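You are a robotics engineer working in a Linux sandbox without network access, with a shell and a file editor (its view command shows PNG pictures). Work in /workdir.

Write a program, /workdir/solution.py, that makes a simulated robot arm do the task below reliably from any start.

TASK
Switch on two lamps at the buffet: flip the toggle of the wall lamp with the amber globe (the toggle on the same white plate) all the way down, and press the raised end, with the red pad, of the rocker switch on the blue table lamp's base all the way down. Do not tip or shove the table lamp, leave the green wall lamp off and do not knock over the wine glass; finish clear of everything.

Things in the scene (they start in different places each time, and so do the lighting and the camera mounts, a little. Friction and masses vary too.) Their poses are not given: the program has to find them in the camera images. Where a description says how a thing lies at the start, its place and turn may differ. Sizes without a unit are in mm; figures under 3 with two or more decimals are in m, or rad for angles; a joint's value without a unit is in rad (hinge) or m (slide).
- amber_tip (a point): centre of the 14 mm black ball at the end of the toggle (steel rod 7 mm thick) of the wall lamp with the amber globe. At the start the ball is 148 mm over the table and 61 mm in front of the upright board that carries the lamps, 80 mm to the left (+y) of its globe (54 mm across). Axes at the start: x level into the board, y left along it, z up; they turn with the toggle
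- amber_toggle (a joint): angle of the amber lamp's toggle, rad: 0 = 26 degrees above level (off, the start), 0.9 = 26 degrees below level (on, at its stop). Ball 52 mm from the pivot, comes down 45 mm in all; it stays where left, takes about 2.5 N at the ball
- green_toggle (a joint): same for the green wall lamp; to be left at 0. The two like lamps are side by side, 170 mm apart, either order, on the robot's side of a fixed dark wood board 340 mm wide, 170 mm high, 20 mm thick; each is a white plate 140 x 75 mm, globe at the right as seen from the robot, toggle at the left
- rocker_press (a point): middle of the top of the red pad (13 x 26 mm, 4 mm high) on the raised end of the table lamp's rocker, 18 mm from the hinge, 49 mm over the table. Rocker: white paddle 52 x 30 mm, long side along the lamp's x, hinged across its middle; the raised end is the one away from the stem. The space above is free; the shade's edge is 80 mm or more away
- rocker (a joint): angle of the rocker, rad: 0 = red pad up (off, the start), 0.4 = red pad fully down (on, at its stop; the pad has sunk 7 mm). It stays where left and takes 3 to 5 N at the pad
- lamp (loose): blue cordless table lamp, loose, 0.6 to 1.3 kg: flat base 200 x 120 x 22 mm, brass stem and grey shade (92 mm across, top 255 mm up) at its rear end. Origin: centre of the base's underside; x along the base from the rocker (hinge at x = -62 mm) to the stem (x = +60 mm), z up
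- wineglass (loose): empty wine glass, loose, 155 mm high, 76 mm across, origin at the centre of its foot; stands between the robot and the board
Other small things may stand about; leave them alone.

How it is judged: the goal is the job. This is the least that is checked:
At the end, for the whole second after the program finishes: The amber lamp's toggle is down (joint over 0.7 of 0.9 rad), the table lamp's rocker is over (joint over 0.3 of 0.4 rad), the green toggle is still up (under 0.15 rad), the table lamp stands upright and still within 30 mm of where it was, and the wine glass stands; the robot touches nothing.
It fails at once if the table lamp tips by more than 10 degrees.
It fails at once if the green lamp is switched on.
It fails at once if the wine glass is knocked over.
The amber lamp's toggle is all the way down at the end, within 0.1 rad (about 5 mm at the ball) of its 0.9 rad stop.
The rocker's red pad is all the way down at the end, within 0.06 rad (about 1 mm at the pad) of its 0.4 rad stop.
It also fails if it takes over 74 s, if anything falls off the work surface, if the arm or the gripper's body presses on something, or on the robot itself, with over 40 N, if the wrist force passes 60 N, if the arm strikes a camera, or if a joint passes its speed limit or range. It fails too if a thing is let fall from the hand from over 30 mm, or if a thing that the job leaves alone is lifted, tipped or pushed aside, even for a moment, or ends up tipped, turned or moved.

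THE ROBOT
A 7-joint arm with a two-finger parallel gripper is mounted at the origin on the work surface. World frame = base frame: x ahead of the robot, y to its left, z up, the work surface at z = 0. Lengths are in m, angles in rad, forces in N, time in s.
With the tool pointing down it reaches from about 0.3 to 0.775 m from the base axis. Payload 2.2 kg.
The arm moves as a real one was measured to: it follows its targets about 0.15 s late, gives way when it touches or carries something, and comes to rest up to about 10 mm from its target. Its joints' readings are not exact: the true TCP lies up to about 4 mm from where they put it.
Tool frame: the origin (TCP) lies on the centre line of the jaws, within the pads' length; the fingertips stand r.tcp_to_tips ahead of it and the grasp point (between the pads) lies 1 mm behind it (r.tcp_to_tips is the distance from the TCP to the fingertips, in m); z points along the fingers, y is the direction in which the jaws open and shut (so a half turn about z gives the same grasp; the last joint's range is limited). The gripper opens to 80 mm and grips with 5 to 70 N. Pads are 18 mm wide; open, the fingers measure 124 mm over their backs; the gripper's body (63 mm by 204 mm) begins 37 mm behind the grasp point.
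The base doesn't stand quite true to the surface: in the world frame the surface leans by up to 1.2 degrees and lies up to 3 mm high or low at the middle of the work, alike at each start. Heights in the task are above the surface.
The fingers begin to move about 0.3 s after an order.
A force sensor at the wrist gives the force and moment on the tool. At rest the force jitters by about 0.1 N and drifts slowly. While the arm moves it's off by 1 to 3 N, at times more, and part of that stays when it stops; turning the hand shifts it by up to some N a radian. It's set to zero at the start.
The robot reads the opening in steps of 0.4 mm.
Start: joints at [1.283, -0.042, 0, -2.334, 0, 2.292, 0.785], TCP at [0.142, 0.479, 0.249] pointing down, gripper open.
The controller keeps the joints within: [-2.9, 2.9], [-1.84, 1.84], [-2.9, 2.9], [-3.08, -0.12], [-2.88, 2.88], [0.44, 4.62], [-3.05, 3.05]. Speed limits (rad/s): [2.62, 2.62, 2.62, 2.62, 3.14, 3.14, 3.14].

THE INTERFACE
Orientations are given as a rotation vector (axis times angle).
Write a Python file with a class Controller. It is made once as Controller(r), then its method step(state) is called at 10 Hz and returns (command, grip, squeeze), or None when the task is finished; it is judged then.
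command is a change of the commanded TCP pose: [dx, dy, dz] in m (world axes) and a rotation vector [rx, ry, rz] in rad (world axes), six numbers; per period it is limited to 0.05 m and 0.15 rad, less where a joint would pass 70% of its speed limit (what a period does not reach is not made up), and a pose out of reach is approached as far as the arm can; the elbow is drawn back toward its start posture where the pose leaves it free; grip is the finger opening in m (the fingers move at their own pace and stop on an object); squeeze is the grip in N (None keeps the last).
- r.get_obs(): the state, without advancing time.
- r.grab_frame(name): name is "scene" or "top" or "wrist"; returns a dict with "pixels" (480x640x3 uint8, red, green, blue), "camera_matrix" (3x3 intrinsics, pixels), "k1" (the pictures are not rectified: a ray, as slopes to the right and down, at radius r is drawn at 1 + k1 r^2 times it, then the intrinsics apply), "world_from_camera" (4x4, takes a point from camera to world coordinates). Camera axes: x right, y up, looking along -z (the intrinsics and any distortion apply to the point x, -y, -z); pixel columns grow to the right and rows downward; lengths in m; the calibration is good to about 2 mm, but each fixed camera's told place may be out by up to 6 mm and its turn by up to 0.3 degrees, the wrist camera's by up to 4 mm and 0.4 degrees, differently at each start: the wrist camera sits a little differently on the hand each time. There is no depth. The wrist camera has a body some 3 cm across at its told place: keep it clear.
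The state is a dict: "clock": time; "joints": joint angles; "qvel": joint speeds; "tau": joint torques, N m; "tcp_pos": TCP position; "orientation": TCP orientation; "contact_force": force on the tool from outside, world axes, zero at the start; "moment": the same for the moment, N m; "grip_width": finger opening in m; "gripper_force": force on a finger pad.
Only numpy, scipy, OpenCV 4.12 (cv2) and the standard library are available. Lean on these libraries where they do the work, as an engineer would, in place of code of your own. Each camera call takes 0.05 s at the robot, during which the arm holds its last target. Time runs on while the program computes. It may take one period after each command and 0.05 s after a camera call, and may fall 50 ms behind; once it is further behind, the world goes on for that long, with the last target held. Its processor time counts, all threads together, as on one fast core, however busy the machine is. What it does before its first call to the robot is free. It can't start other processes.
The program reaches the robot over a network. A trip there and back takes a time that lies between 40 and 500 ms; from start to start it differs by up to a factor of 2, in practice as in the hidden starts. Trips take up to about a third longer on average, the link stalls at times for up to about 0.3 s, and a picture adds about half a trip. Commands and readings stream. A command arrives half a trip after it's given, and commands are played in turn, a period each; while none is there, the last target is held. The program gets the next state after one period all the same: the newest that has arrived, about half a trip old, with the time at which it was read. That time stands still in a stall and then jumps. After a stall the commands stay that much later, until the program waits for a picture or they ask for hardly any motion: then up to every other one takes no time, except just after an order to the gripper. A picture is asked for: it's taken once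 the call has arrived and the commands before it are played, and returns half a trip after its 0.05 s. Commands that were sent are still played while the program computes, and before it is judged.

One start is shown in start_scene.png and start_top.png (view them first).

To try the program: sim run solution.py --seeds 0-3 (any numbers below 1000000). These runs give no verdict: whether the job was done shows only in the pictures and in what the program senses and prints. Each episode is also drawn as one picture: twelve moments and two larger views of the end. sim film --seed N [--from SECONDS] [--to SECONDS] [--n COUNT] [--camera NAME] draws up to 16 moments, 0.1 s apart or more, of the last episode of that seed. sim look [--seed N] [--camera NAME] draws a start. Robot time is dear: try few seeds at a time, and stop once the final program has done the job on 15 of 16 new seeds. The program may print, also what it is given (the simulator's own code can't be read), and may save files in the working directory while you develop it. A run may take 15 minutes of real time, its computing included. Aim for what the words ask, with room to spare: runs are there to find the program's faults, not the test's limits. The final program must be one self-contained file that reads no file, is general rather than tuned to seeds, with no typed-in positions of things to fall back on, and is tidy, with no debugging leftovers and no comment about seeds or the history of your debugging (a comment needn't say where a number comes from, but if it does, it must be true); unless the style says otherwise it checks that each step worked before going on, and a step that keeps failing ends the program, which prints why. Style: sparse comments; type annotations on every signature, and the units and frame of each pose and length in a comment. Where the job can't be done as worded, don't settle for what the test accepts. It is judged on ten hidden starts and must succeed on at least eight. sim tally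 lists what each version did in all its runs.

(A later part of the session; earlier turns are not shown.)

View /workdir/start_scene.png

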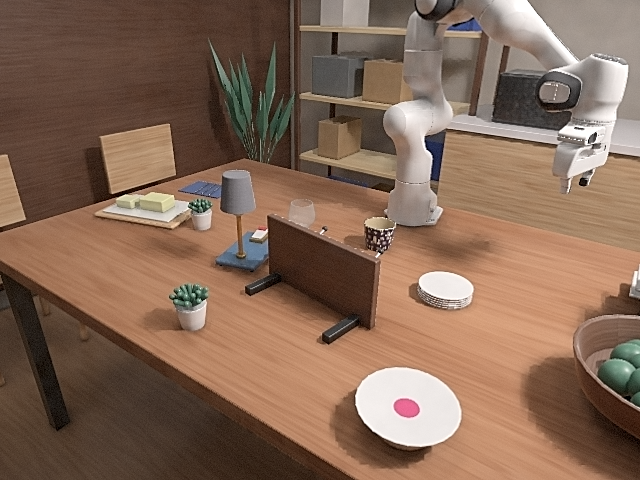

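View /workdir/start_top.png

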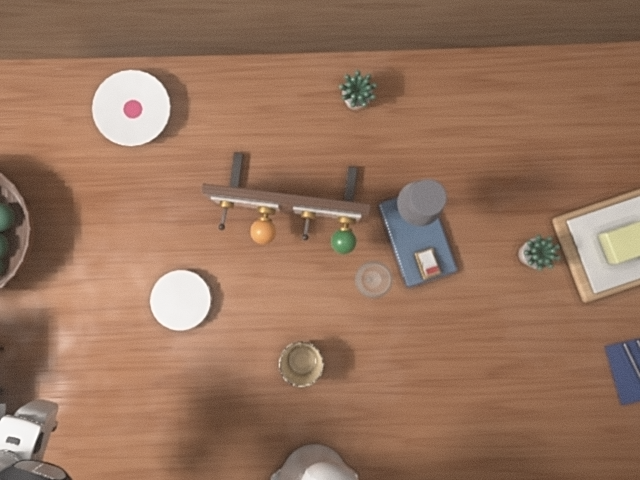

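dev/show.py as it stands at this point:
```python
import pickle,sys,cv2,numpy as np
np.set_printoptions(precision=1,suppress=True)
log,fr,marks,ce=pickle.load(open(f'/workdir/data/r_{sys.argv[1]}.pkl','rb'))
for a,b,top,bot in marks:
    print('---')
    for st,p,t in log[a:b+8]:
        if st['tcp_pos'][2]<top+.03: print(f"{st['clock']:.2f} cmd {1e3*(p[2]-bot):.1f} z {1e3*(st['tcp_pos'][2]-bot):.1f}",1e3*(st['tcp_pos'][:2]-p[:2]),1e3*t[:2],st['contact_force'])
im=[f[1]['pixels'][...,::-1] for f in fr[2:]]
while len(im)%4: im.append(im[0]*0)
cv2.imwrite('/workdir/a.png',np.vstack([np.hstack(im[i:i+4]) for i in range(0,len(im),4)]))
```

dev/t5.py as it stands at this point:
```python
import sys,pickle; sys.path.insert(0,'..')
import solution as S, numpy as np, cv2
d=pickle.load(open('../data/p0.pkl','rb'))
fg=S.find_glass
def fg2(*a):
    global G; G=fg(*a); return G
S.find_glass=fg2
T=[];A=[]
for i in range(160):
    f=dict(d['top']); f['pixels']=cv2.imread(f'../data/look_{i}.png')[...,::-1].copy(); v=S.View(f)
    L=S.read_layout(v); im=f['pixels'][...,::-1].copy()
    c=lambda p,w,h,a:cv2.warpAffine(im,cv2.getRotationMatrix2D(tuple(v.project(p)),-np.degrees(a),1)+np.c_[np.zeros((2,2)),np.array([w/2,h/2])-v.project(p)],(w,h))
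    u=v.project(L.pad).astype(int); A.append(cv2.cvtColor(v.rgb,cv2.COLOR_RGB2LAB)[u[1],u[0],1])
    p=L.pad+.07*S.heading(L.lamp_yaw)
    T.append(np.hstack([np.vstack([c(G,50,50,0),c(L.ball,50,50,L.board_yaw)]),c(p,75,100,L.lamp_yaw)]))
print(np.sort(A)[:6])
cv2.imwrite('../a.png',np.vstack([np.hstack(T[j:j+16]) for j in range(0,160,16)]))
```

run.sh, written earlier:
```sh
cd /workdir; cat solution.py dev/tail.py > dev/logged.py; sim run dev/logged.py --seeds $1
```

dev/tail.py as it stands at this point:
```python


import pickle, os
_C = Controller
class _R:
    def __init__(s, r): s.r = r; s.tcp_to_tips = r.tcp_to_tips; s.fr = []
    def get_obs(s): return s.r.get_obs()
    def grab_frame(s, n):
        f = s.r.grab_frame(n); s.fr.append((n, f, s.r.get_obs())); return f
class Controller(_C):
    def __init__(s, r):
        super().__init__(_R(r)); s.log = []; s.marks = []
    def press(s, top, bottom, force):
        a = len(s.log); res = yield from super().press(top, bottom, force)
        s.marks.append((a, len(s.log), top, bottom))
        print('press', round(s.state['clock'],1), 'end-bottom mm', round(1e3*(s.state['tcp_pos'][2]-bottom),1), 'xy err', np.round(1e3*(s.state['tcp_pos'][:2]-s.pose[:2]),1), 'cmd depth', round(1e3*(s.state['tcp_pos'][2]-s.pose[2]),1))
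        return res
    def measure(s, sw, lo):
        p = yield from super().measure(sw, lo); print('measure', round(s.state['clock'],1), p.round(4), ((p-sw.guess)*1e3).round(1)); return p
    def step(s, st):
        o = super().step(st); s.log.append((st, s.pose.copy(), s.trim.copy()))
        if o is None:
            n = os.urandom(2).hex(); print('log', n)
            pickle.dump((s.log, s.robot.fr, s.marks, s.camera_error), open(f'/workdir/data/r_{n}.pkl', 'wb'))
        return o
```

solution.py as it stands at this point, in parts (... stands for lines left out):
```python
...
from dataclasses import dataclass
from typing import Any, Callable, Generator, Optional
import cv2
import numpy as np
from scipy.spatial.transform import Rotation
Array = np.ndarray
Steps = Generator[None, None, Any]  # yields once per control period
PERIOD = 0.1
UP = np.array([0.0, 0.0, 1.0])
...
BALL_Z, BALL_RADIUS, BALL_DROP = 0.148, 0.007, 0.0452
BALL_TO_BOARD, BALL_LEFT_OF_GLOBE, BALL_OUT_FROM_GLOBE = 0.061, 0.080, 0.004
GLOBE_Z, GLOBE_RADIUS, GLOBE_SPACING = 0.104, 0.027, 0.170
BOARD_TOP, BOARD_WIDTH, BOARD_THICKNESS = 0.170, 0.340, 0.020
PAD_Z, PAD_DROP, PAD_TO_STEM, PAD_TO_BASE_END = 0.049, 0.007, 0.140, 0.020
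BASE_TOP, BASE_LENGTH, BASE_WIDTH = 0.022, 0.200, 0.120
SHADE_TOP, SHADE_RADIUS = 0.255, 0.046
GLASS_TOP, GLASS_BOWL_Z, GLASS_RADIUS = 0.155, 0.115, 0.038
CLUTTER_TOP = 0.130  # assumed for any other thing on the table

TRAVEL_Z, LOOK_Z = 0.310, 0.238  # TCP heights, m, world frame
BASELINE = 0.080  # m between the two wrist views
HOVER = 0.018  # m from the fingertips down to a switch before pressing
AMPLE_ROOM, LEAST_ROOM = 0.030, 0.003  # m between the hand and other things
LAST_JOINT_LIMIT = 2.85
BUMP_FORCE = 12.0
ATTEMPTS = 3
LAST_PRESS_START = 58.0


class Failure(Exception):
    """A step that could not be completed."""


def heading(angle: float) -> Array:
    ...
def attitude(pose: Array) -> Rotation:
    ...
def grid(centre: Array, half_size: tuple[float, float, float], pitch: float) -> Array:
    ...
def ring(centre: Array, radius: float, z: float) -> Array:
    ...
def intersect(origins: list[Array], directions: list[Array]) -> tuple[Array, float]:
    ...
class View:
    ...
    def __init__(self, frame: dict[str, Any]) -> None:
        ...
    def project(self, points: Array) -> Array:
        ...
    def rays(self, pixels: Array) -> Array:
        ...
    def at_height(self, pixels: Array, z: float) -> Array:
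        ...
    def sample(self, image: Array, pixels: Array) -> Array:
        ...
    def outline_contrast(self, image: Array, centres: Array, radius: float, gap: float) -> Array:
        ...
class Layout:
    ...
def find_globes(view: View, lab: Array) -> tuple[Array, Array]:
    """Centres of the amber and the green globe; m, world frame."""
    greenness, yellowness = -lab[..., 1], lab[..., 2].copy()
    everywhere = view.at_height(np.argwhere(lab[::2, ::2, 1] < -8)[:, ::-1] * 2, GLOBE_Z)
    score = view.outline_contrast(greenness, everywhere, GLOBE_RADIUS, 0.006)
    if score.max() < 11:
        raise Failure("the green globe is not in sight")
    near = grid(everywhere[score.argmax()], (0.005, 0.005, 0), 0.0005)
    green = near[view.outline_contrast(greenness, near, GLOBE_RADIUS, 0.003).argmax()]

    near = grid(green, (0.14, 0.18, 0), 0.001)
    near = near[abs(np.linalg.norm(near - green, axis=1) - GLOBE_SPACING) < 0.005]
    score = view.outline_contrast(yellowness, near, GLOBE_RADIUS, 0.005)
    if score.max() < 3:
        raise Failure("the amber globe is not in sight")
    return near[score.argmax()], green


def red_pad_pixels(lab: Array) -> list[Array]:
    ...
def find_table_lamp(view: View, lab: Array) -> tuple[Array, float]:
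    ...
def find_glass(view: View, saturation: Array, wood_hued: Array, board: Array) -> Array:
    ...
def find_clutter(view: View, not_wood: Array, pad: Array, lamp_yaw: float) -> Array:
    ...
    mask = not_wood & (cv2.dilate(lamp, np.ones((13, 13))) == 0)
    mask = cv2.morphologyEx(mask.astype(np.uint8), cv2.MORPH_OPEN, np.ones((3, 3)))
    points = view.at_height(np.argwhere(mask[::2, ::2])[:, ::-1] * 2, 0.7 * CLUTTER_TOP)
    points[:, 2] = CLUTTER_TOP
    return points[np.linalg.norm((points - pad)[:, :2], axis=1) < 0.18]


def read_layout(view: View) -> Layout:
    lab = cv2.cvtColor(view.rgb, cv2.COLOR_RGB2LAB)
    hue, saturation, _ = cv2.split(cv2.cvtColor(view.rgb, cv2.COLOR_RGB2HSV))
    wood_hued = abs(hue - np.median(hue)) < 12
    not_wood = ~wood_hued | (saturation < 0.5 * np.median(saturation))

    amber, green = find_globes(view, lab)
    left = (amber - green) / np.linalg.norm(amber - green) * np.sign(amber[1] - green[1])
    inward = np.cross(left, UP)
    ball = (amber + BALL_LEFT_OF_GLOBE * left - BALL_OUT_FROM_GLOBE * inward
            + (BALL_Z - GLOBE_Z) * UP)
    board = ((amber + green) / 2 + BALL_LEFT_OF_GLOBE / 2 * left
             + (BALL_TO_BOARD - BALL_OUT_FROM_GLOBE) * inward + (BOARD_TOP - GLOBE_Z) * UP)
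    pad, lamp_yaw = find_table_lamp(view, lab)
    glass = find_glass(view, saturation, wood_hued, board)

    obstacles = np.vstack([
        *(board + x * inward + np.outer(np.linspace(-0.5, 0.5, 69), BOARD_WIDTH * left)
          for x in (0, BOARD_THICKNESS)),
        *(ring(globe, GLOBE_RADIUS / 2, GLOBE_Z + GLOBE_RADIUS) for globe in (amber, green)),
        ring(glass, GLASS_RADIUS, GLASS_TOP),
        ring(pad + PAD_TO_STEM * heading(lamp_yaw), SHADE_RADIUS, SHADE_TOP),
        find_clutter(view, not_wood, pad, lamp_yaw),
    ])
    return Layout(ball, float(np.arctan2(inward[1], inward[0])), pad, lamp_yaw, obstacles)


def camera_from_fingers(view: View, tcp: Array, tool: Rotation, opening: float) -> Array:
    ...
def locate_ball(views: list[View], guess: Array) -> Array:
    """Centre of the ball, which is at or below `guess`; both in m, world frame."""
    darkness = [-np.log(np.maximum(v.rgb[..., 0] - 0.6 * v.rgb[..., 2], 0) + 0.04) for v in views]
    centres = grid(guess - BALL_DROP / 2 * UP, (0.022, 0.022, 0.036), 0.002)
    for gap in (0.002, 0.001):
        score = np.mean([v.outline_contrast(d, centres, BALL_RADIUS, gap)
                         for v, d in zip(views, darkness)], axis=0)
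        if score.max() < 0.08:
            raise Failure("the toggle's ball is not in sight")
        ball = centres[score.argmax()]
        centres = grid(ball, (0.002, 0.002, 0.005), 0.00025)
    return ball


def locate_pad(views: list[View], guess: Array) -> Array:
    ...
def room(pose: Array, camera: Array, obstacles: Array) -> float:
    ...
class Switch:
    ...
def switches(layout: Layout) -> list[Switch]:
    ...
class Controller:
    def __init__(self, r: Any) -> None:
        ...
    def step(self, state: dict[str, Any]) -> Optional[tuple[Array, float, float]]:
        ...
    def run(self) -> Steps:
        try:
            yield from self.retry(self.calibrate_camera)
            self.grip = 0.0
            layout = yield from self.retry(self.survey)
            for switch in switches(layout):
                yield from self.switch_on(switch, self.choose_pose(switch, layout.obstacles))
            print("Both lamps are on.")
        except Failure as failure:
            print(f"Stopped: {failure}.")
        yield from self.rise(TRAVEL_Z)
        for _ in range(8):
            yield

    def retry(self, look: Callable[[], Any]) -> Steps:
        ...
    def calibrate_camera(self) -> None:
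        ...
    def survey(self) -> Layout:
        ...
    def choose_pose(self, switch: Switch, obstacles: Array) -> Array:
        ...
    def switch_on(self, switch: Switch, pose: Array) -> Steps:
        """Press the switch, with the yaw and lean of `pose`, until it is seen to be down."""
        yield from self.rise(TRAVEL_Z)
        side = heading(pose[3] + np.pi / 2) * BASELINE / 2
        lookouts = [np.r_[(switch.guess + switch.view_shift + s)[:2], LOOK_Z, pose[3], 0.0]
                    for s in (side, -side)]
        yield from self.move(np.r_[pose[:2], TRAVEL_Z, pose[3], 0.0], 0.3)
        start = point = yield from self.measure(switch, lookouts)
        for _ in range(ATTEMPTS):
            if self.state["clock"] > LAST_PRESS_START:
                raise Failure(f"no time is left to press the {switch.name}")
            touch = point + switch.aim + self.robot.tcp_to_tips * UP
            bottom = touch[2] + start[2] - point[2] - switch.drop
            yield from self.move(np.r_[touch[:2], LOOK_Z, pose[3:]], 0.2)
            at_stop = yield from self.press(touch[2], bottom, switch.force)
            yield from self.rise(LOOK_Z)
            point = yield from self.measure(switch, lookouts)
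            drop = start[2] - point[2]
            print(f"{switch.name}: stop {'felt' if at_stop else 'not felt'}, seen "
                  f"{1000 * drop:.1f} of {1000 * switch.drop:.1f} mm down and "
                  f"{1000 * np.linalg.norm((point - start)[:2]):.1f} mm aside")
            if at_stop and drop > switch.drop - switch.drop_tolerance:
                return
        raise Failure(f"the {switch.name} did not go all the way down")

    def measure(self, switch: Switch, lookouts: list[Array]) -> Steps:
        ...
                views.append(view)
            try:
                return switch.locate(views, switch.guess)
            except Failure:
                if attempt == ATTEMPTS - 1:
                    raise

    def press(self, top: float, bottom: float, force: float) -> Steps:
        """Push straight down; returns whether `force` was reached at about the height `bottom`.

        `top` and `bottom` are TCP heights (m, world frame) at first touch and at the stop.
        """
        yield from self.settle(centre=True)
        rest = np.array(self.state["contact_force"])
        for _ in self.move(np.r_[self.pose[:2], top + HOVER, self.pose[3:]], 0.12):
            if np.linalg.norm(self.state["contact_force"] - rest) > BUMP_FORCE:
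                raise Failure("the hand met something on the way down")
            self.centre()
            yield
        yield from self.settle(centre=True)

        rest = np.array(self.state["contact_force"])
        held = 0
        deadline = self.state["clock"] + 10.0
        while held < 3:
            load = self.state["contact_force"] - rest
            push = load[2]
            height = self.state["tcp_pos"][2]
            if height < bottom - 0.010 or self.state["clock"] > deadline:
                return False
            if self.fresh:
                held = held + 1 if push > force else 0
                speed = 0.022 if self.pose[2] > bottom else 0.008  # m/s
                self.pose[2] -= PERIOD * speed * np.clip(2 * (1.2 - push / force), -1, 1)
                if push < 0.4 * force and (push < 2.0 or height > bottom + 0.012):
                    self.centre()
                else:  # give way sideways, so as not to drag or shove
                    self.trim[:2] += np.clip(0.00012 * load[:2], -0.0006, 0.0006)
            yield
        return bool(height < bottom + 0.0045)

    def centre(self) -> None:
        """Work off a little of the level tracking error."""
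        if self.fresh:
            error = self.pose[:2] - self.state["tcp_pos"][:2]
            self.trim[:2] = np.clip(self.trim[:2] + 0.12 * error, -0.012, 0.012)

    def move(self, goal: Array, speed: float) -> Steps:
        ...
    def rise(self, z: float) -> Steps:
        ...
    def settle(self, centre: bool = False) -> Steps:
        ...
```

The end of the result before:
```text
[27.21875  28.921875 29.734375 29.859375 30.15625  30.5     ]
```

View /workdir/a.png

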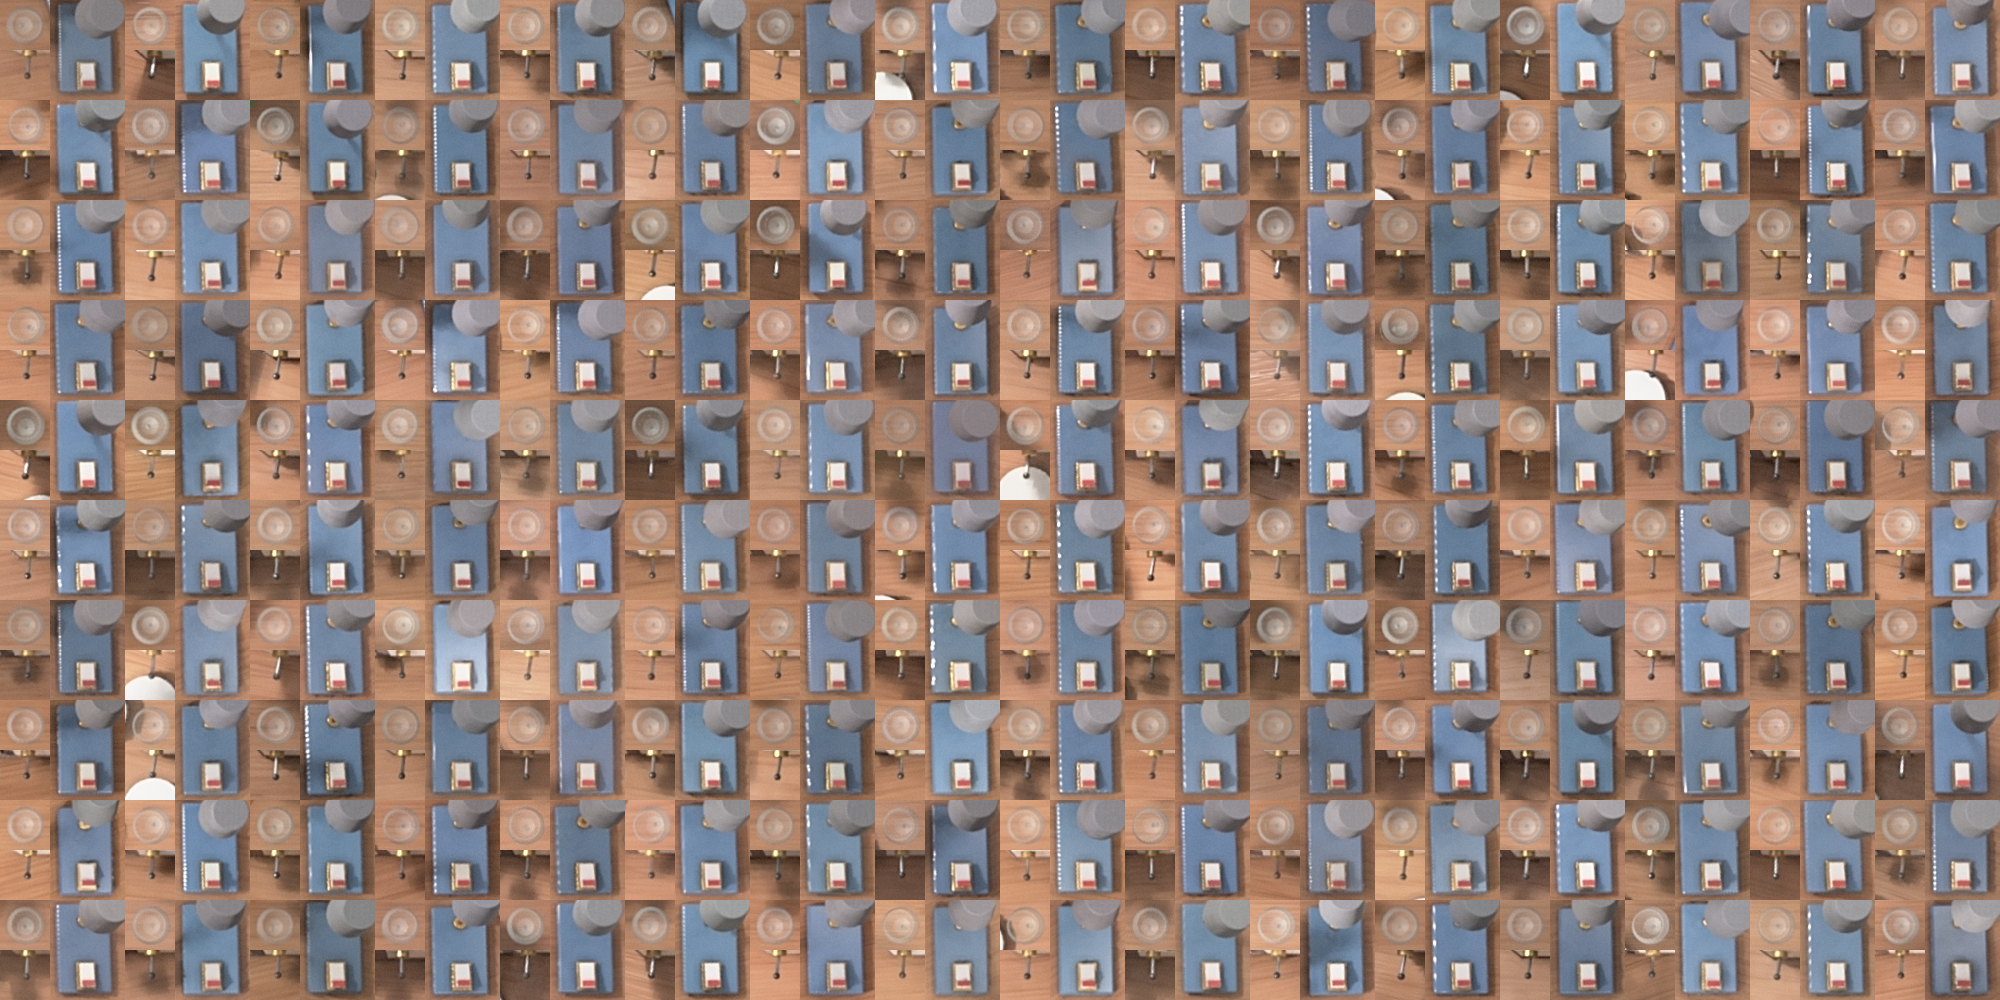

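```bash
cd /workdir; bash dev/run.sh 102,61,133,1 | tee out.txt; python3 dev/chk.py $(grep ' log ' out.txt | awk '{print $2}')
```

```text
seed 102: ran (49.48 s, 0.25 s of it while the program computed)
  peaks (forces smoothed over 0.04 s; joint_speed as a share of its limit): {'wrist_N': 22.93, 'joint_speed': 0.48}
  printed:
    amber toggle: 12 mm of room round the hand
    measure 9.9 [0.6249 0.1935 0.1434] [-3.2 -7.8 -4.6]
    press 19.6 end-bottom mm 0.5 xy err [ 2.6 -0.2] cmd depth 15.4
    measure 23.3 [0.6249 0.193  0.0984] [ -3.2  -8.3 -49.6]
    amber toggle: stop felt, seen 45.0 of 45.2 mm down and 0.5 mm aside
    rocker: 39 mm of room round the hand
    measure 33.6 [ 0.3642 -0.3049  0.0512] [-6.1 -3.6  2.2]
    press 41.8 end-bottom mm -1.1 xy err [-4.4 -1.4] cmd depth 15.7
    measure 46.1 [ 0.3603 -0.3063  0.0427] [-10.   -5.   -6.3]
    rocker: stop felt, seen 8.5 of 7.0 mm down and 4.2 mm aside
    Both lamps are on.
    log 75dc
seed 61: ran (48.53 s, 0.16 s of it while the program computed)
  peaks (forces smoothed over 0.04 s; joint_speed as a share of its limit): {'wrist_N': 20.74, 'joint_speed': 0.49}
  printed:
    amber toggle: 25 mm of room round the hand
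    measure 10.1 [0.4246 0.2951 0.1404] [-1.3  1.5 -7.6]
    press 19.8 end-bottom mm 0.6 xy err [1.5 0.6] cmd depth 14.3
    measure 23.9 [0.4251 0.2946 0.0939] [ -0.8   1.  -54.1]
    amber toggle: stop felt, seen 46.5 of 45.2 mm down and 0.7 mm aside
    rocker: 13 mm of room round the hand
    measure 33.1 [ 0.4401 -0.2092  0.0495] [-0.3 -0.2  0.5]
    press 40.8 end-bottom mm -1.1 xy err [-2.5  1. ] cmd depth 13.9
    measure 45.2 [ 0.4359 -0.2076  0.0413] [-4.6  1.4 -7.7]
    rocker: stop felt, seen 8.2 of 7.0 mm down and 4.5 mm aside
    Both lamps are on.
    log 12d6
seed 133: ran (49.23 s, 0.28 s of it while the program computed)
  peaks (forces smoothed over 0.04 s; joint_speed as a share of its limit): {'wrist_N': 20.96, 'joint_speed': 0.5}
  printed:
    amber toggle: 25 mm of room round the hand
    measure 10.3 [0.508  0.0684 0.1449] [-5.2 -5.  -3.1]
    press 20.2 end-bottom mm -0.1 xy err [ 2.1 -0.5] cmd depth 13.7
    measure 24.0 [0.5078 0.0674 0.0989] [ -5.5  -6.  -49.1]
    amber toggle: stop felt, seen 46.0 of 45.2 mm down and 1.0 mm aside
    rocker: 16 mm of room round the hand
    measure 33.1 [ 0.4911 -0.3554  0.0511] [-4.  -0.4  2.1]
    press 41.3 end-bottom mm 0.5 xy err [-4.3  0.2] cmd depth 16.3
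    measure 45.8 [ 0.487  -0.3553  0.0438] [-8.2 -0.3 -5.2]
    rocker: stop felt, seen 7.3 of 7.0 mm down and 4.2 mm aside
    Both lamps are on.
    log 1239
seed 1: ran (46.47 s, 0.19 s of it while the program computed)
  peaks (forces smoothed over 0.04 s; joint_speed as a share of its limit): {'wrist_N': 21.83, 'joint_speed': 0.49}
  printed:
    amber toggle: 25 mm of room round the hand
    measure 8.1 [0.5565 0.3758 0.1392] [ 6.8 -6.7 -8.8]
    press 16.9 end-bottom mm 1.2 xy err [2.  0.6] cmd depth 15.0
    measure 21.0 [0.5567 0.375  0.0947] [  7.   -7.5 -53.4]
    amber toggle: stop felt, seen 44.5 of 45.2 mm down and 0.8 mm aside
    rocker: 39 mm of room round the hand
    measure 31.4 [ 0.424  -0.1957  0.048 ] [  5.4 -10.7  -1. ]
    press 39.1 end-bottom mm 0.4 xy err [-3.6 -0.2] cmd depth 13.5
    measure 43.2 [ 0.4198 -0.1951  0.0407] [  1.3 -10.2  -8.3]
    rocker: stop felt, seen 7.2 of 7.0 mm down and 4.2 mm aside
    Both lamps are on.
    log e5f7
seed 1 drawn, picture: /workdir/pics/film_19_1.png
seed 61 drawn, picture: /workdir/pics/film_19_61.png
seed 102 drawn, picture: /workdir/pics/film_19_102.png
seed 133 drawn, picture: /workdir/pics/film_19_133.png
4 run
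75dc base edges shift mm [-0.2 -0.1 -0. ] [-0.2 -0.  -0.2]
   peak Fz 10.7 side 4.0 | moving Fz max 3.6 | touch at 0.8 stop at 0.5
   peak Fz 22.0 side 6.1 | moving Fz max 7.4 | touch at 0.1 stop at -1.2
12d6 base edges shift mm [ 0.2 -0.2 -0. ] [-0.1 -0.1  0. ]
   peak Fz 12.3 side 2.9 | moving Fz max 3.8 | touch at 0.2 stop at 0.5
   peak Fz 19.7 side 6.8 | moving Fz max 8.2 | touch at -0.9 stop at -1.1
1239 base edges shift mm [ 0.   0.1 -0.1] [-0.3 -0.1 -0. ]
   peak Fz 10.7 side 2.8 | moving Fz max 4.0 | touch at -0.1 stop at -0.1
   peak Fz 20.0 side 7.5 | moving Fz max 8.6 | touch at 1.4 stop at 0.4
e5f7 base edges shift mm [-0.2 -0.4 -0.1] [-0.5 -0.2 -0. ]
   peak Fz 10.4 side 4.2 | moving Fz max 3.1 | touch at 1.2 stop at 1.2
   peak Fz 20.3 side 7.5 | moving Fz max 8.4 | touch at 0.5 stop at 0.4
```

```bash
cd /workdir; python3 dev/show.py 1239 | awk '/---/{n++} n==2' | tail -38;  python3 dev/show.py 75dc >/dev/null
```

View /workdir/pics/film_19_61.png

```text
38.16 cmd 14.0 z 27.8 [-0.4 -0.5] [ 4.8 -6.7] [-0.2 -0.2  0.4]
38.41 cmd 11.8 z 22.8 [-0.9  0.1] [ 4.9 -6.7] [-0.5 -0.5 -0.5]
38.51 cmd 9.6 z 21.1 [-0.8  0.1] [ 5.  -6.7] [-0.2 -0.1 -0.4]
38.61 cmd 7.4 z 21.0 [-0.5 -0.1] [ 5.1 -6.7] [-0.1 -0.1  0.5]
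38.71 cmd 5.2 z 20.7 [-0.5 -0. ] [ 5.2 -6.7] [-0.1 -0.4  0.6]
38.80 cmd 3.0 z 19.2 [-0.6  0.1] [ 5.2 -6.7] [ 0.6 -0.7  0.4]
38.91 cmd 0.8 z 16.4 [-0.8  0.4] [ 5.3 -6.8] [-0.3 -0.9  0.3]
39.00 cmd -1.4 z 13.9 [-0.8  0.4] [ 5.4 -6.8] [-0.6 -0.6  0.2]
39.10 cmd -2.2 z 11.6 [-0.7  0.3] [ 5.5 -6.9] [-0.4 -0.1 -0.2]
39.21 cmd -3.0 z 9.3 [-0.5  0.3] [ 5.6 -6.9] [ 0.1  0.2 -0.1]
39.31 cmd -3.8 z 8.4 [-0.6  0.2] [ 5.4 -6.8] [-2.   0.8  3.8]
39.41 cmd -4.6 z 8.3 [-0.6  0.2] [ 5.2 -6.6] [-2.6  0.7  4.3]
39.51 cmd -5.4 z 7.6 [-1.   0.2] [ 4.8 -6.5] [-3.1  0.9  5. ]
39.61 cmd -6.2 z 6.4 [-1.6  0.2] [ 4.5 -6.4] [-3.1  0.5  4.6]
39.71 cmd -7.0 z 5.2 [-2.   0.2] [ 4.2 -6.3] [-3.  -0.2  4.7]
39.81 cmd -7.8 z 4.2 [-2.1  0.1] [ 3.8 -6.3] [-4.1  0.3  5.9]
39.91 cmd -8.6 z 4.0 [-2.2  0.1] [ 3.4 -6.1] [-3.7  0.6  5.8]
40.01 cmd -9.4 z 3.9 [-2.3  0.1] [ 3. -6.] [-4.1  0.8  6.2]
40.11 cmd -10.2 z 3.7 [-2.4  0.1] [ 2.5 -5.8] [-4.5  0.9  7. ]
40.21 cmd -11.0 z 3.5 [-2.5  0.1] [ 2.  -5.7] [-4.5  1.   7.7]
40.31 cmd -11.8 z 3.2 [-2.7  0.1] [ 1.5 -5.4] [-5.4  1.8  8.5]
40.41 cmd -12.6 z 2.7 [-3.   0.1] [ 0.9 -5.2] [-5.5  1.3  8.7]
40.51 cmd -13.4 z 1.9 [-3.6  0.1] [ 0.3 -4.9] [-5.6  1.8  8.5]
40.61 cmd -14.0 z 0.9 [-4.1  0.1] [-0.3 -4.6] [-5.7  2.3 11.9]
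40.71 cmd -14.6 z 0.9 [-4.1  0.1] [-0.9 -4.3] [-5.7  2.4 11.6]
40.80 cmd -15.2 z 0.9 [-4.2  0.1] [-1.5 -4. ] [-5.2  2.  12.1]
40.91 cmd -15.6 z 0.8 [-4.2  0.1] [-2.1 -3.6] [-5.8  2.5 13.5]
41.01 cmd -15.8 z 0.7 [-4.3  0.2] [-2.7 -3.3] [-5.7  2.7 15.6]
41.11 cmd -15.9 z 0.6 [-4.3  0.2] [-3.3 -2.9] [-6.2  3.  16.9]
41.21 cmd -15.8 z 0.5 [-4.3  0.2] [-3.9 -2.4] [-6.5  3.1 18.7]
41.31 cmd -14.4 z 0.5 [-4.3  0.2] [-3.9 -2.4] [-6.7  3.3 19.8]
41.41 cmd -10.2 z 0.5 [-4.4  0.2] [-3.9 -2.4] [-6.5  3.1 20. ]
41.51 cmd -3.7 z 0.4 [-4.4  0.2] [-3.9 -2.4] [-6.   3.  19.9]
41.61 cmd 4.9 z 0.4 [-4.5  0.2] [-3.9 -2.4] [-5.4  3.  19.8]
41.71 cmd 15.3 z 0.4 [-4.5  0.3] [-3.9 -2.4] [-5.   2.7 18.9]
41.81 cmd 27.1 z 0.5 [-4.4  0.3] [-3.9 -2.4] [-4.4  2.1 16.5]
41.91 cmd 40.2 z 0.8 [-4.4  0.2] [-3.9 -2.4] [-4.1  2.2 11.7]
42.01 cmd 54.2 z 1.1 [-4.3  0.1] [-3.9 -2.4] [-3.2  1.2  5.6]
```

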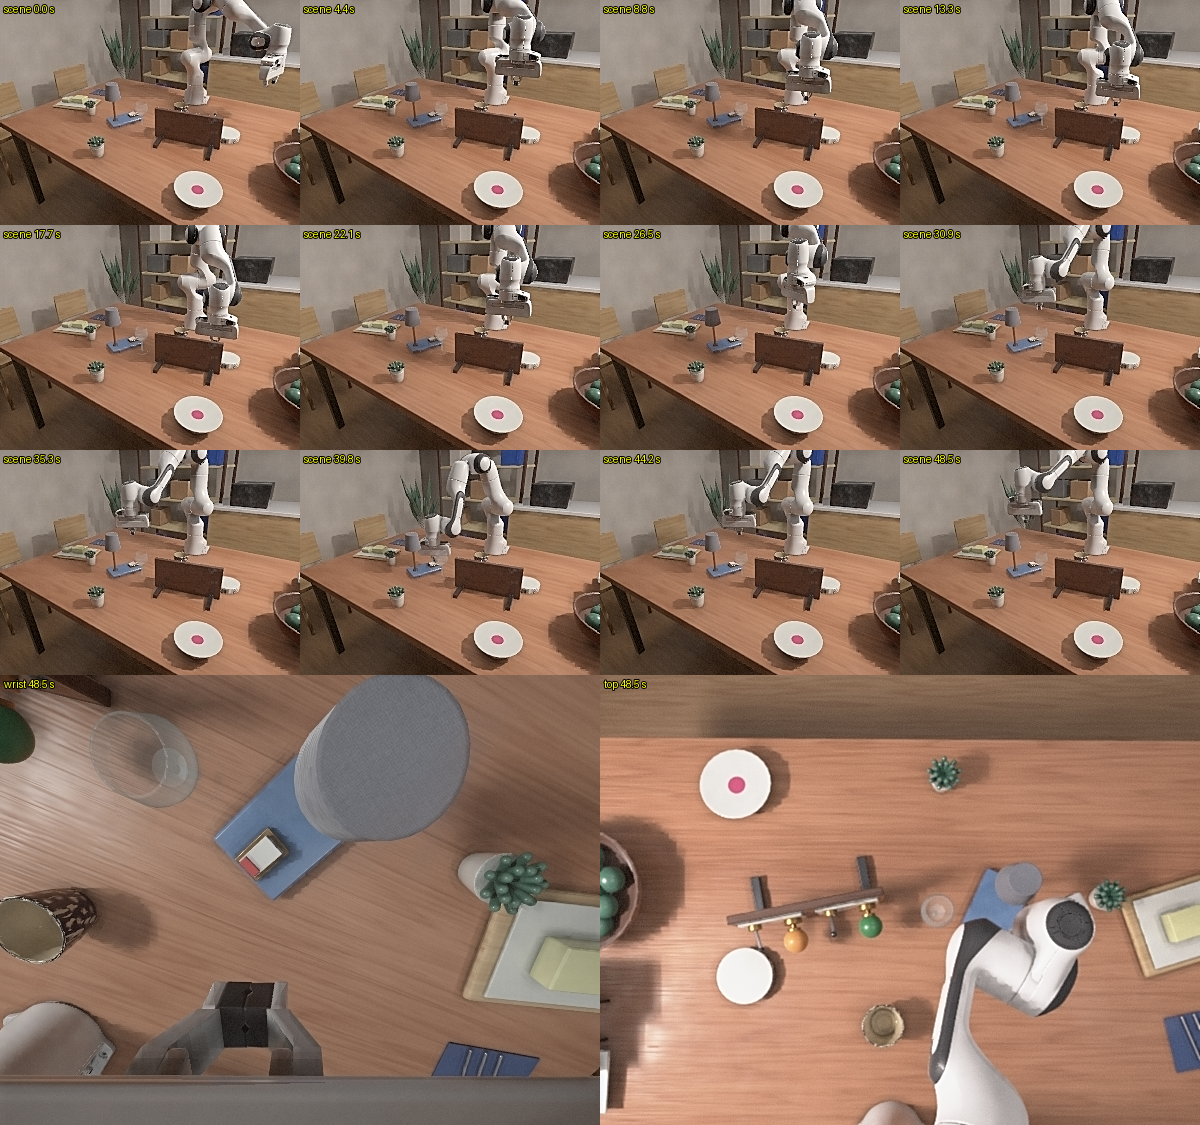

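```bash
cd /workdir; cat > dev/dev.py <<'E'
import pickle,sys,numpy as np
from scipy.spatial.transform import Rotation
sys.path.insert(0,'/workdir'); import solution as S
np.set_printoptions(precision=1,suppress=True)
for n in sys.argv[1:]:
    log,fr,marks,ce=pickle.load(open(f'/workdir/data/r_{n}.pkl','rb'))
    L=S.read_layout(S.View(fr[1][1]))
    for (a,b,top,bot),sw in zip(marks,S.switches(L)):
        p=log[b][1]; out=[]
        for seg in (log[a:b],log[b:b+28]):
            seg=[l for l in seg if l[0]['tcp_pos'][2]<(.215 if top<.1 else .17)]
            E=np.array([l[0]['tcp_pos'][:2]-p[:2] for l in seg]); k=np.linalg.norm(E,axis=1).argmax()
            ang=max((Rotation.from_rotvec(l[0]['orientation'])*S.attitude(p).inv()).magnitude() for l in seg)
            out.append(f"{E[k]*1e3} at z {seg[k][0]['tcp_pos'][2]:.3f} ang {np.degrees(ang):.1f}")
        print(n,sw.name,'down',out[0],'| up',out[1])
E
python3 dev/dev.py b306 75dc 12d6 1239 e5f7
```

```text
b306 amber toggle down [ 2.6 -0.1] at z 0.117 ang 1.8 | up [8.7 2.6] at z 0.162 ang 1.5
b306 rocker down [-2.7 -2.2] at z 0.052 ang 1.8 | up [14.8 -4.7] at z 0.123 ang 1.6
75dc amber toggle down [ 2.6 -0.2] at z 0.114 ang 1.6 | up [11.7  2.7] at z 0.148 ang 1.5
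75dc rocker down [-4.4 -1.4] at z 0.054 ang 1.7 | up [ 3.5 -6.7] at z 0.104 ang 1.3
12d6 amber toggle down [1.5 0.6] at z 0.111 ang 1.8 | up [7.3 5.3] at z 0.158 ang 1.6
12d6 rocker down [-7.9  3.5] at z 0.208 ang 1.6 | up [ 6.3 -3. ] at z 0.100 ang 1.4
1239 amber toggle down [ 2.1 -0.5] at z 0.115 ang 1.8 | up [10.8  1.7] at z 0.158 ang 1.5
1239 rocker down [-6.5  4.5] at z 0.209 ang 2.1 | up [ 4.5 -4.9] at z 0.099 ang 2.0
e5f7 amber toggle down [2.  0.6] at z 0.111 ang 1.8 | up [10.1  7.1] at z 0.157 ang 1.6
e5f7 rocker down [-3.6 -0.2] at z 0.052 ang 1.8 | up [ 7.2 -4.1] at z 0.103 ang 1.5
```

```bash
cd /workdir; python3 - <<'E'
s=open('solution.py').read()
def rep(a,b):
    global s
    assert s.count(a)==1,a
    s=s.replace(a,b)
rep('''            at_stop = yield from self.press(touch[2], bottom, switch.force)
            yield from self.rise(LOOK_Z)
''','''            yield from self.approach(touch[2] + HOVER)
            descent_trim = self.trim[:2].copy()
            at_stop = yield from self.press(bottom, switch.force)
            yield from self.withdraw(descent_trim)
''')
a=s.index('    def press('); b=s.index('        rest = np.array(self.state["contact_force"])\n        held')
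s=s[:a]+'''    def approach(self, z: float) -> Steps:
        """Go straight down to the TCP height z (m, world frame), keeping lined up."""
        yield from self.settle(centre=True)
        rest = np.array(self.state["contact_force"])
        for _ in self.move(np.r_[self.pose[:2], z, self.pose[3:]], 0.12):
            if np.linalg.norm(self.state["contact_force"] - rest) > BUMP_FORCE:
                raise Failure("the hand met something on the way down")
            self.centre()
            yield
        yield from self.settle(centre=True)

    def press(self, bottom: float, force: float) -> Steps:
        """Push down; returns whether `force` was met near TCP height `bottom` (m, world frame)."""
'''+s[b:]
rep('''    def centre(self) -> None:''','''    def withdraw(self, descent_trim: Array) -> Steps:
        """Lift straight off; `descent_trim` (m, world x and y) kept the way down straight."""
        # The joints' friction changes sign on the way up, and with it the radial error.
        radial = self.pose[:2] / np.linalg.norm(self.pose[:2])
        change = descent_trim - 2 * (descent_trim @ radial) * radial - self.trim[:2]
        for count, _ in enumerate(self.move(np.r_[self.pose[:2], LOOK_Z, self.pose[3:]], 0.12)):
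            if count < 5:
                self.trim[:2] += change / 5
            else:
                self.centre()
            yield

    def centre(self) -> None:''')
rep("(0.022, 0.022, 0.036)","(0.022, 0.022, 0.042)")
rep('''def read_layout(view: View) -> Layout:
''','''def read_layout(view: View) -> Layout:
''')
open('solution.py','w').write(s)
t=open('dev/tail.py').read()
t=t.replace("def press(s, top, bottom, force):","def approach(s, z):\n        s.a = len(s.log); s.top = z - HOVER; yield from super().approach(z)\n    def press(s, bottom, force):").replace("a = len(s.log); res = yield from super().press(top, bottom, force)","a = s.a; top = s.top; res = yield from super().press(bottom, force)")
open('dev/tail.py','w').write(t)
E
bash dev/run.sh 35,45,82 | tee out.txt; L=$(grep ' log ' out.txt | awk '{print $2}'); python3 dev/chk.py $L; python3 dev/dev.py $L
```

```text
seed 35: ran (49.38 s, 0.28 s of it while the program computed)
  peaks (forces smoothed over 0.04 s; joint_speed as a share of its limit): {'wrist_N': 20.81, 'joint_speed': 0.53}
  printed:
    amber toggle: 25 mm of room round the hand
    measure 10.5 [0.5931 0.0936 0.1437] [ 1.5 -6.  -4.3]
    press 20.1 end-bottom mm 1.4 xy err [ 2.5 -0. ] cmd depth 14.6
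    measure 24.5 [0.5928 0.0926 0.0992] [  1.2  -7.  -48.8]
    amber toggle: stop felt, seen 44.5 of 45.2 mm down and 1.0 mm aside
    rocker: 18 mm of room round the hand
    measure 33.0 [ 0.4852 -0.1542  0.0494] [ 0.7 -1.3  0.4]
    press 41.1 end-bottom mm -1.8 xy err [-2.4  1.9] cmd depth 14.2
    measure 46.0 [ 0.482  -0.1527  0.0405] [-2.6  0.2 -8.5]
    rocker: stop felt, seen 8.8 of 7.0 mm down and 3.6 mm aside
    Both lamps are on.
    log 941c
seed 45: ran (49.74 s, 0.31 s of it while the program computed)
  peaks (forces smoothed over 0.04 s; joint_speed as a share of its limit): {'wrist_N': 21.44, 'joint_speed': 0.51}
  printed:
    amber toggle: 22 mm of room round the hand
    measure 10.3 [0.4883 0.2088 0.1434] [-3.3  1.3 -4.6]
    press 20.0 end-bottom mm -0.2 xy err [2.9 0.6] cmd depth 14.5
    measure 24.2 [0.4883 0.2083 0.0962] [ -3.3   0.8 -51.9]
    amber toggle: stop felt, seen 47.2 of 45.2 mm down and 0.5 mm aside
    rocker: 39 mm of room round the hand
    measure 33.9 [ 0.3961 -0.2416  0.0511] [-5.6  5.   2.1]
    press 41.6 end-bottom mm -2.1 xy err [-4.  -0.4] cmd depth 13.2
    measure 46.4 [ 0.3925 -0.242   0.0422] [-9.2  4.6 -6.8]
    rocker: stop felt, seen 8.8 of 7.0 mm down and 3.6 mm aside
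    Both lamps are on.
    log 91b7
seed 82: ran (53.11 s, 0.3 s of it while the program computed)
  peaks (forces smoothed over 0.04 s; joint_speed as a share of its limit): {'wrist_N': 21.0, 'joint_speed': 0.47}
  printed:
    amber toggle: 25 mm of room round the hand
    measure 10.9 [0.6065 0.0641 0.1442] [ 7.  -1.5 -3.8]
    press 21.0 end-bottom mm 1.6 xy err [ 2.5 -0.4] cmd depth 15.0
    measure 25.6 [0.6063 0.0631 0.0994] [  6.8  -2.5 -48.6]
    amber toggle: stop felt, seen 44.8 of 45.2 mm down and 1.0 mm aside
    rocker: 30 mm of room round the hand
    measure 36.4 [ 0.5379 -0.1867  0.0491] [7.7 0.9 0.1]
    press 44.6 end-bottom mm -0.6 xy err [-2.8  1.8] cmd depth 15.3
    measure 49.6 [ 0.5343 -0.185   0.0417] [ 4.1  2.7 -7.3]
    rocker: stop felt, seen 7.4 of 7.0 mm down and 4.1 mm aside
    Both lamps are on.
    log e88a
seed 35 drawn, picture: /workdir/pics/film_22_35.png
seed 45 drawn, picture: /workdir/pics/film_22_45.png
seed 82 drawn, picture: /workdir/pics/film_22_82.png
3 run
941c base edges shift mm [-0. -0.  0.] [ 0.1 -0.1 -0.2]
   peak Fz 10.6 side 2.1 | moving Fz max 3.7 | touch at 1.2 stop at 1.4
   peak Fz 19.7 side 7.1 | moving Fz max 8.0 | touch at -1.5 stop at -1.8
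91b7 base edges shift mm [ 0.  -0.  -0.1] [-0.1  0.2 -0.2]
   peak Fz 11.6 side 1.6 | moving Fz max 3.2 | touch at -0.5 stop at -0.3
   peak Fz 20.1 side 7.4 | moving Fz max 7.1 | touch at -1.7 stop at -2.1
e88a base edges shift mm [ 0.1 -0.1  0.1] [-0.  0.  0.]
   peak Fz 11.1 side 2.6 | moving Fz max 3.6 | touch at 0.2 stop at 1.5
   peak Fz 19.9 side 7.1 | moving Fz max 8.9 | touch at -0.2 stop at -0.6
941c amber toggle down [ 2.5 -0. ] at z 0.115 ang 1.8 | up [ 2.5 -0. ] at z 0.115 ang 1.4
941c rocker down [-5.7  1.9] at z 0.207 ang 1.5 | up [-3.1  2.1] at z 0.214 ang 1.2
91b7 amber toggle down [2.9 0.6] at z 0.113 ang 1.6 | up [2.9 0.6] at z 0.113 ang 1.3
91b7 rocker down [-3.9 -0.4] at z 0.053 ang 1.8 | up [-3.8  1.8] at z 0.055 ang 1.5
e88a amber toggle down [ 2.5 -0.4] at z 0.116 ang 1.7 | up [ 2.5 -0.4] at z 0.116 ang 1.4
e88a rocker down [-2.8  1.8] at z 0.053 ang 1.9 | up [-3.9  1.6] at z 0.055 ang 1.7
```

```bash
cd /workdir; python3 - <<'E'
s=open('solution.py').read()
def rep(a,b):
    global s
    assert s.count(a)==1,a
    s=s.replace(a,b)
rep('''    everywhere = view.at_height(np.argwhere(lab[::2, ::2, 1] < -8)[:, ::-1] * 2, GLOBE_Z)
    score = view.outline_contrast(greenness, everywhere, GLOBE_RADIUS, 0.006)
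''','''    greenest = greenness[::2, ::2] >= np.percentile(greenness, 97)
    near = view.at_height(np.argwhere(greenest)[:, ::-1] * 2, GLOBE_Z)
    score = view.outline_contrast(greenness, near, GLOBE_RADIUS, 0.006)
''')
rep("grid(everywhere[score.argmax()]","grid(near[score.argmax()]")
rep("LAST_PRESS_START = 58.0","LAST_PRESS_START = 56.0  # s; a press and its check take about 16 s")
rep("LAST_JOINT_LIMIT = 2.85\nBUMP_FORCE = 12.0","LAST_JOINT_LIMIT = 2.85  # rad\nBUMP_FORCE = 12.0  # N")
rep('''        yield from self.rise(TRAVEL_Z)
        for _ in range(8):
            yield
''','''        yield from self.rise(TRAVEL_Z)
        for _ in range(5):
            yield
''')
open('solution.py','w').write(s)
E
cd dev; python3 t5.py; python3 t4.py 0 160 | awk '{print}' | grep -c FAIL
cat > t6.py <<'E'
import pickle,sys,glob,numpy as np
sys.path.insert(0,'/workdir'); import solution as S
for n in glob.glob('/workdir/data/r_*.pkl'):
    log,fr,marks,ce=pickle.load(open(n,'rb'))
    V=[S.View(f[1]) for f in fr[2:]]
    for v in V: v.eye+=v.axes@ce
    L=S.read_layout(S.View(fr[1][1])); o=[]
    for vs in (V[:2],V[2:4]):
        D=[-np.log(np.maximum(v.rgb[...,0]-.6*v.rgb[...,2],0)+.04) for v in vs]
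        c=S.grid(L.ball-.0226*S.UP,(.022,.022,.042),.002)
        sc=np.mean([v.outline_contrast(d,c,.007,.002) for v,d in zip(vs,D)],0); b=S.locate_ball(vs,L.ball)
        far=(np.linalg.norm((c-b)[:,:2],axis=1)>.007)|(abs(c-b)[:,2]>.015)
        o+=[sc.max(),sc[far].max(),np.mean([v.outline_contrast(d,b[None],.007,.001) for v,d in zip(vs,D)])]
    print(n[-8:-4],np.round(o,2))
E
python3 t6.py
cd ..; cat solution.py > dev/fault.py; cat >> dev/fault.py <<'E'


_C = Controller
class Controller(_C):
    n = 0
    def press(s, bottom, force):
        s.n += 1
        if s.n == 1:
            yield from s.move(s.pose - [0, 0, .038, 0, 0], .03); yield from s.settle()
            return False
        return (yield from super().press(bottom, force))
E
sim run dev/fault.py --seeds 12
```

```text
[27.21875  28.921875 29.734375 29.859375 30.15625  30.5     ]
0
1239 [0.66 0.38 0.51 0.69 0.37 0.38]
12d6 [0.54 0.34 0.41 0.42 0.28 0.27]
e5f7 [0.23 0.13 0.18 0.44 0.21 0.26]
b306 [0.47 0.33 0.3  0.45 0.24 0.24]
91b7 [0.71 0.38 0.51 0.6  0.32 0.41]
75dc [0.79 0.39 0.63 0.75 0.41 0.42]
941c [0.28 0.19 0.2  0.25 0.16 0.17]
e88a [0.22 0.11 0.14 0.23 0.13 0.14]
seed 12: ran (61.84 s, 0.05 s of it while the program computed)
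  peaks (forces smoothed over 0.04 s; joint_speed as a share of its limit): {'wrist_N': 21.62, 'joint_speed': 0.51}
  printed:
    amber toggle: 24 mm of room round the hand
    amber toggle: stop not felt, seen 15.3 of 45.2 mm down and 4.7 mm aside
    amber toggle: stop felt, seen 45.8 of 45.2 mm down and 0.8 mm aside
    rocker: 39 mm of room round the hand
    rocker: stop felt, seen 7.5 of 7.0 mm down and 4.2 mm aside
    Both lamps are on.
seed 12 drawn, picture: /workdir/pics/film_23_12.png
1 run
```

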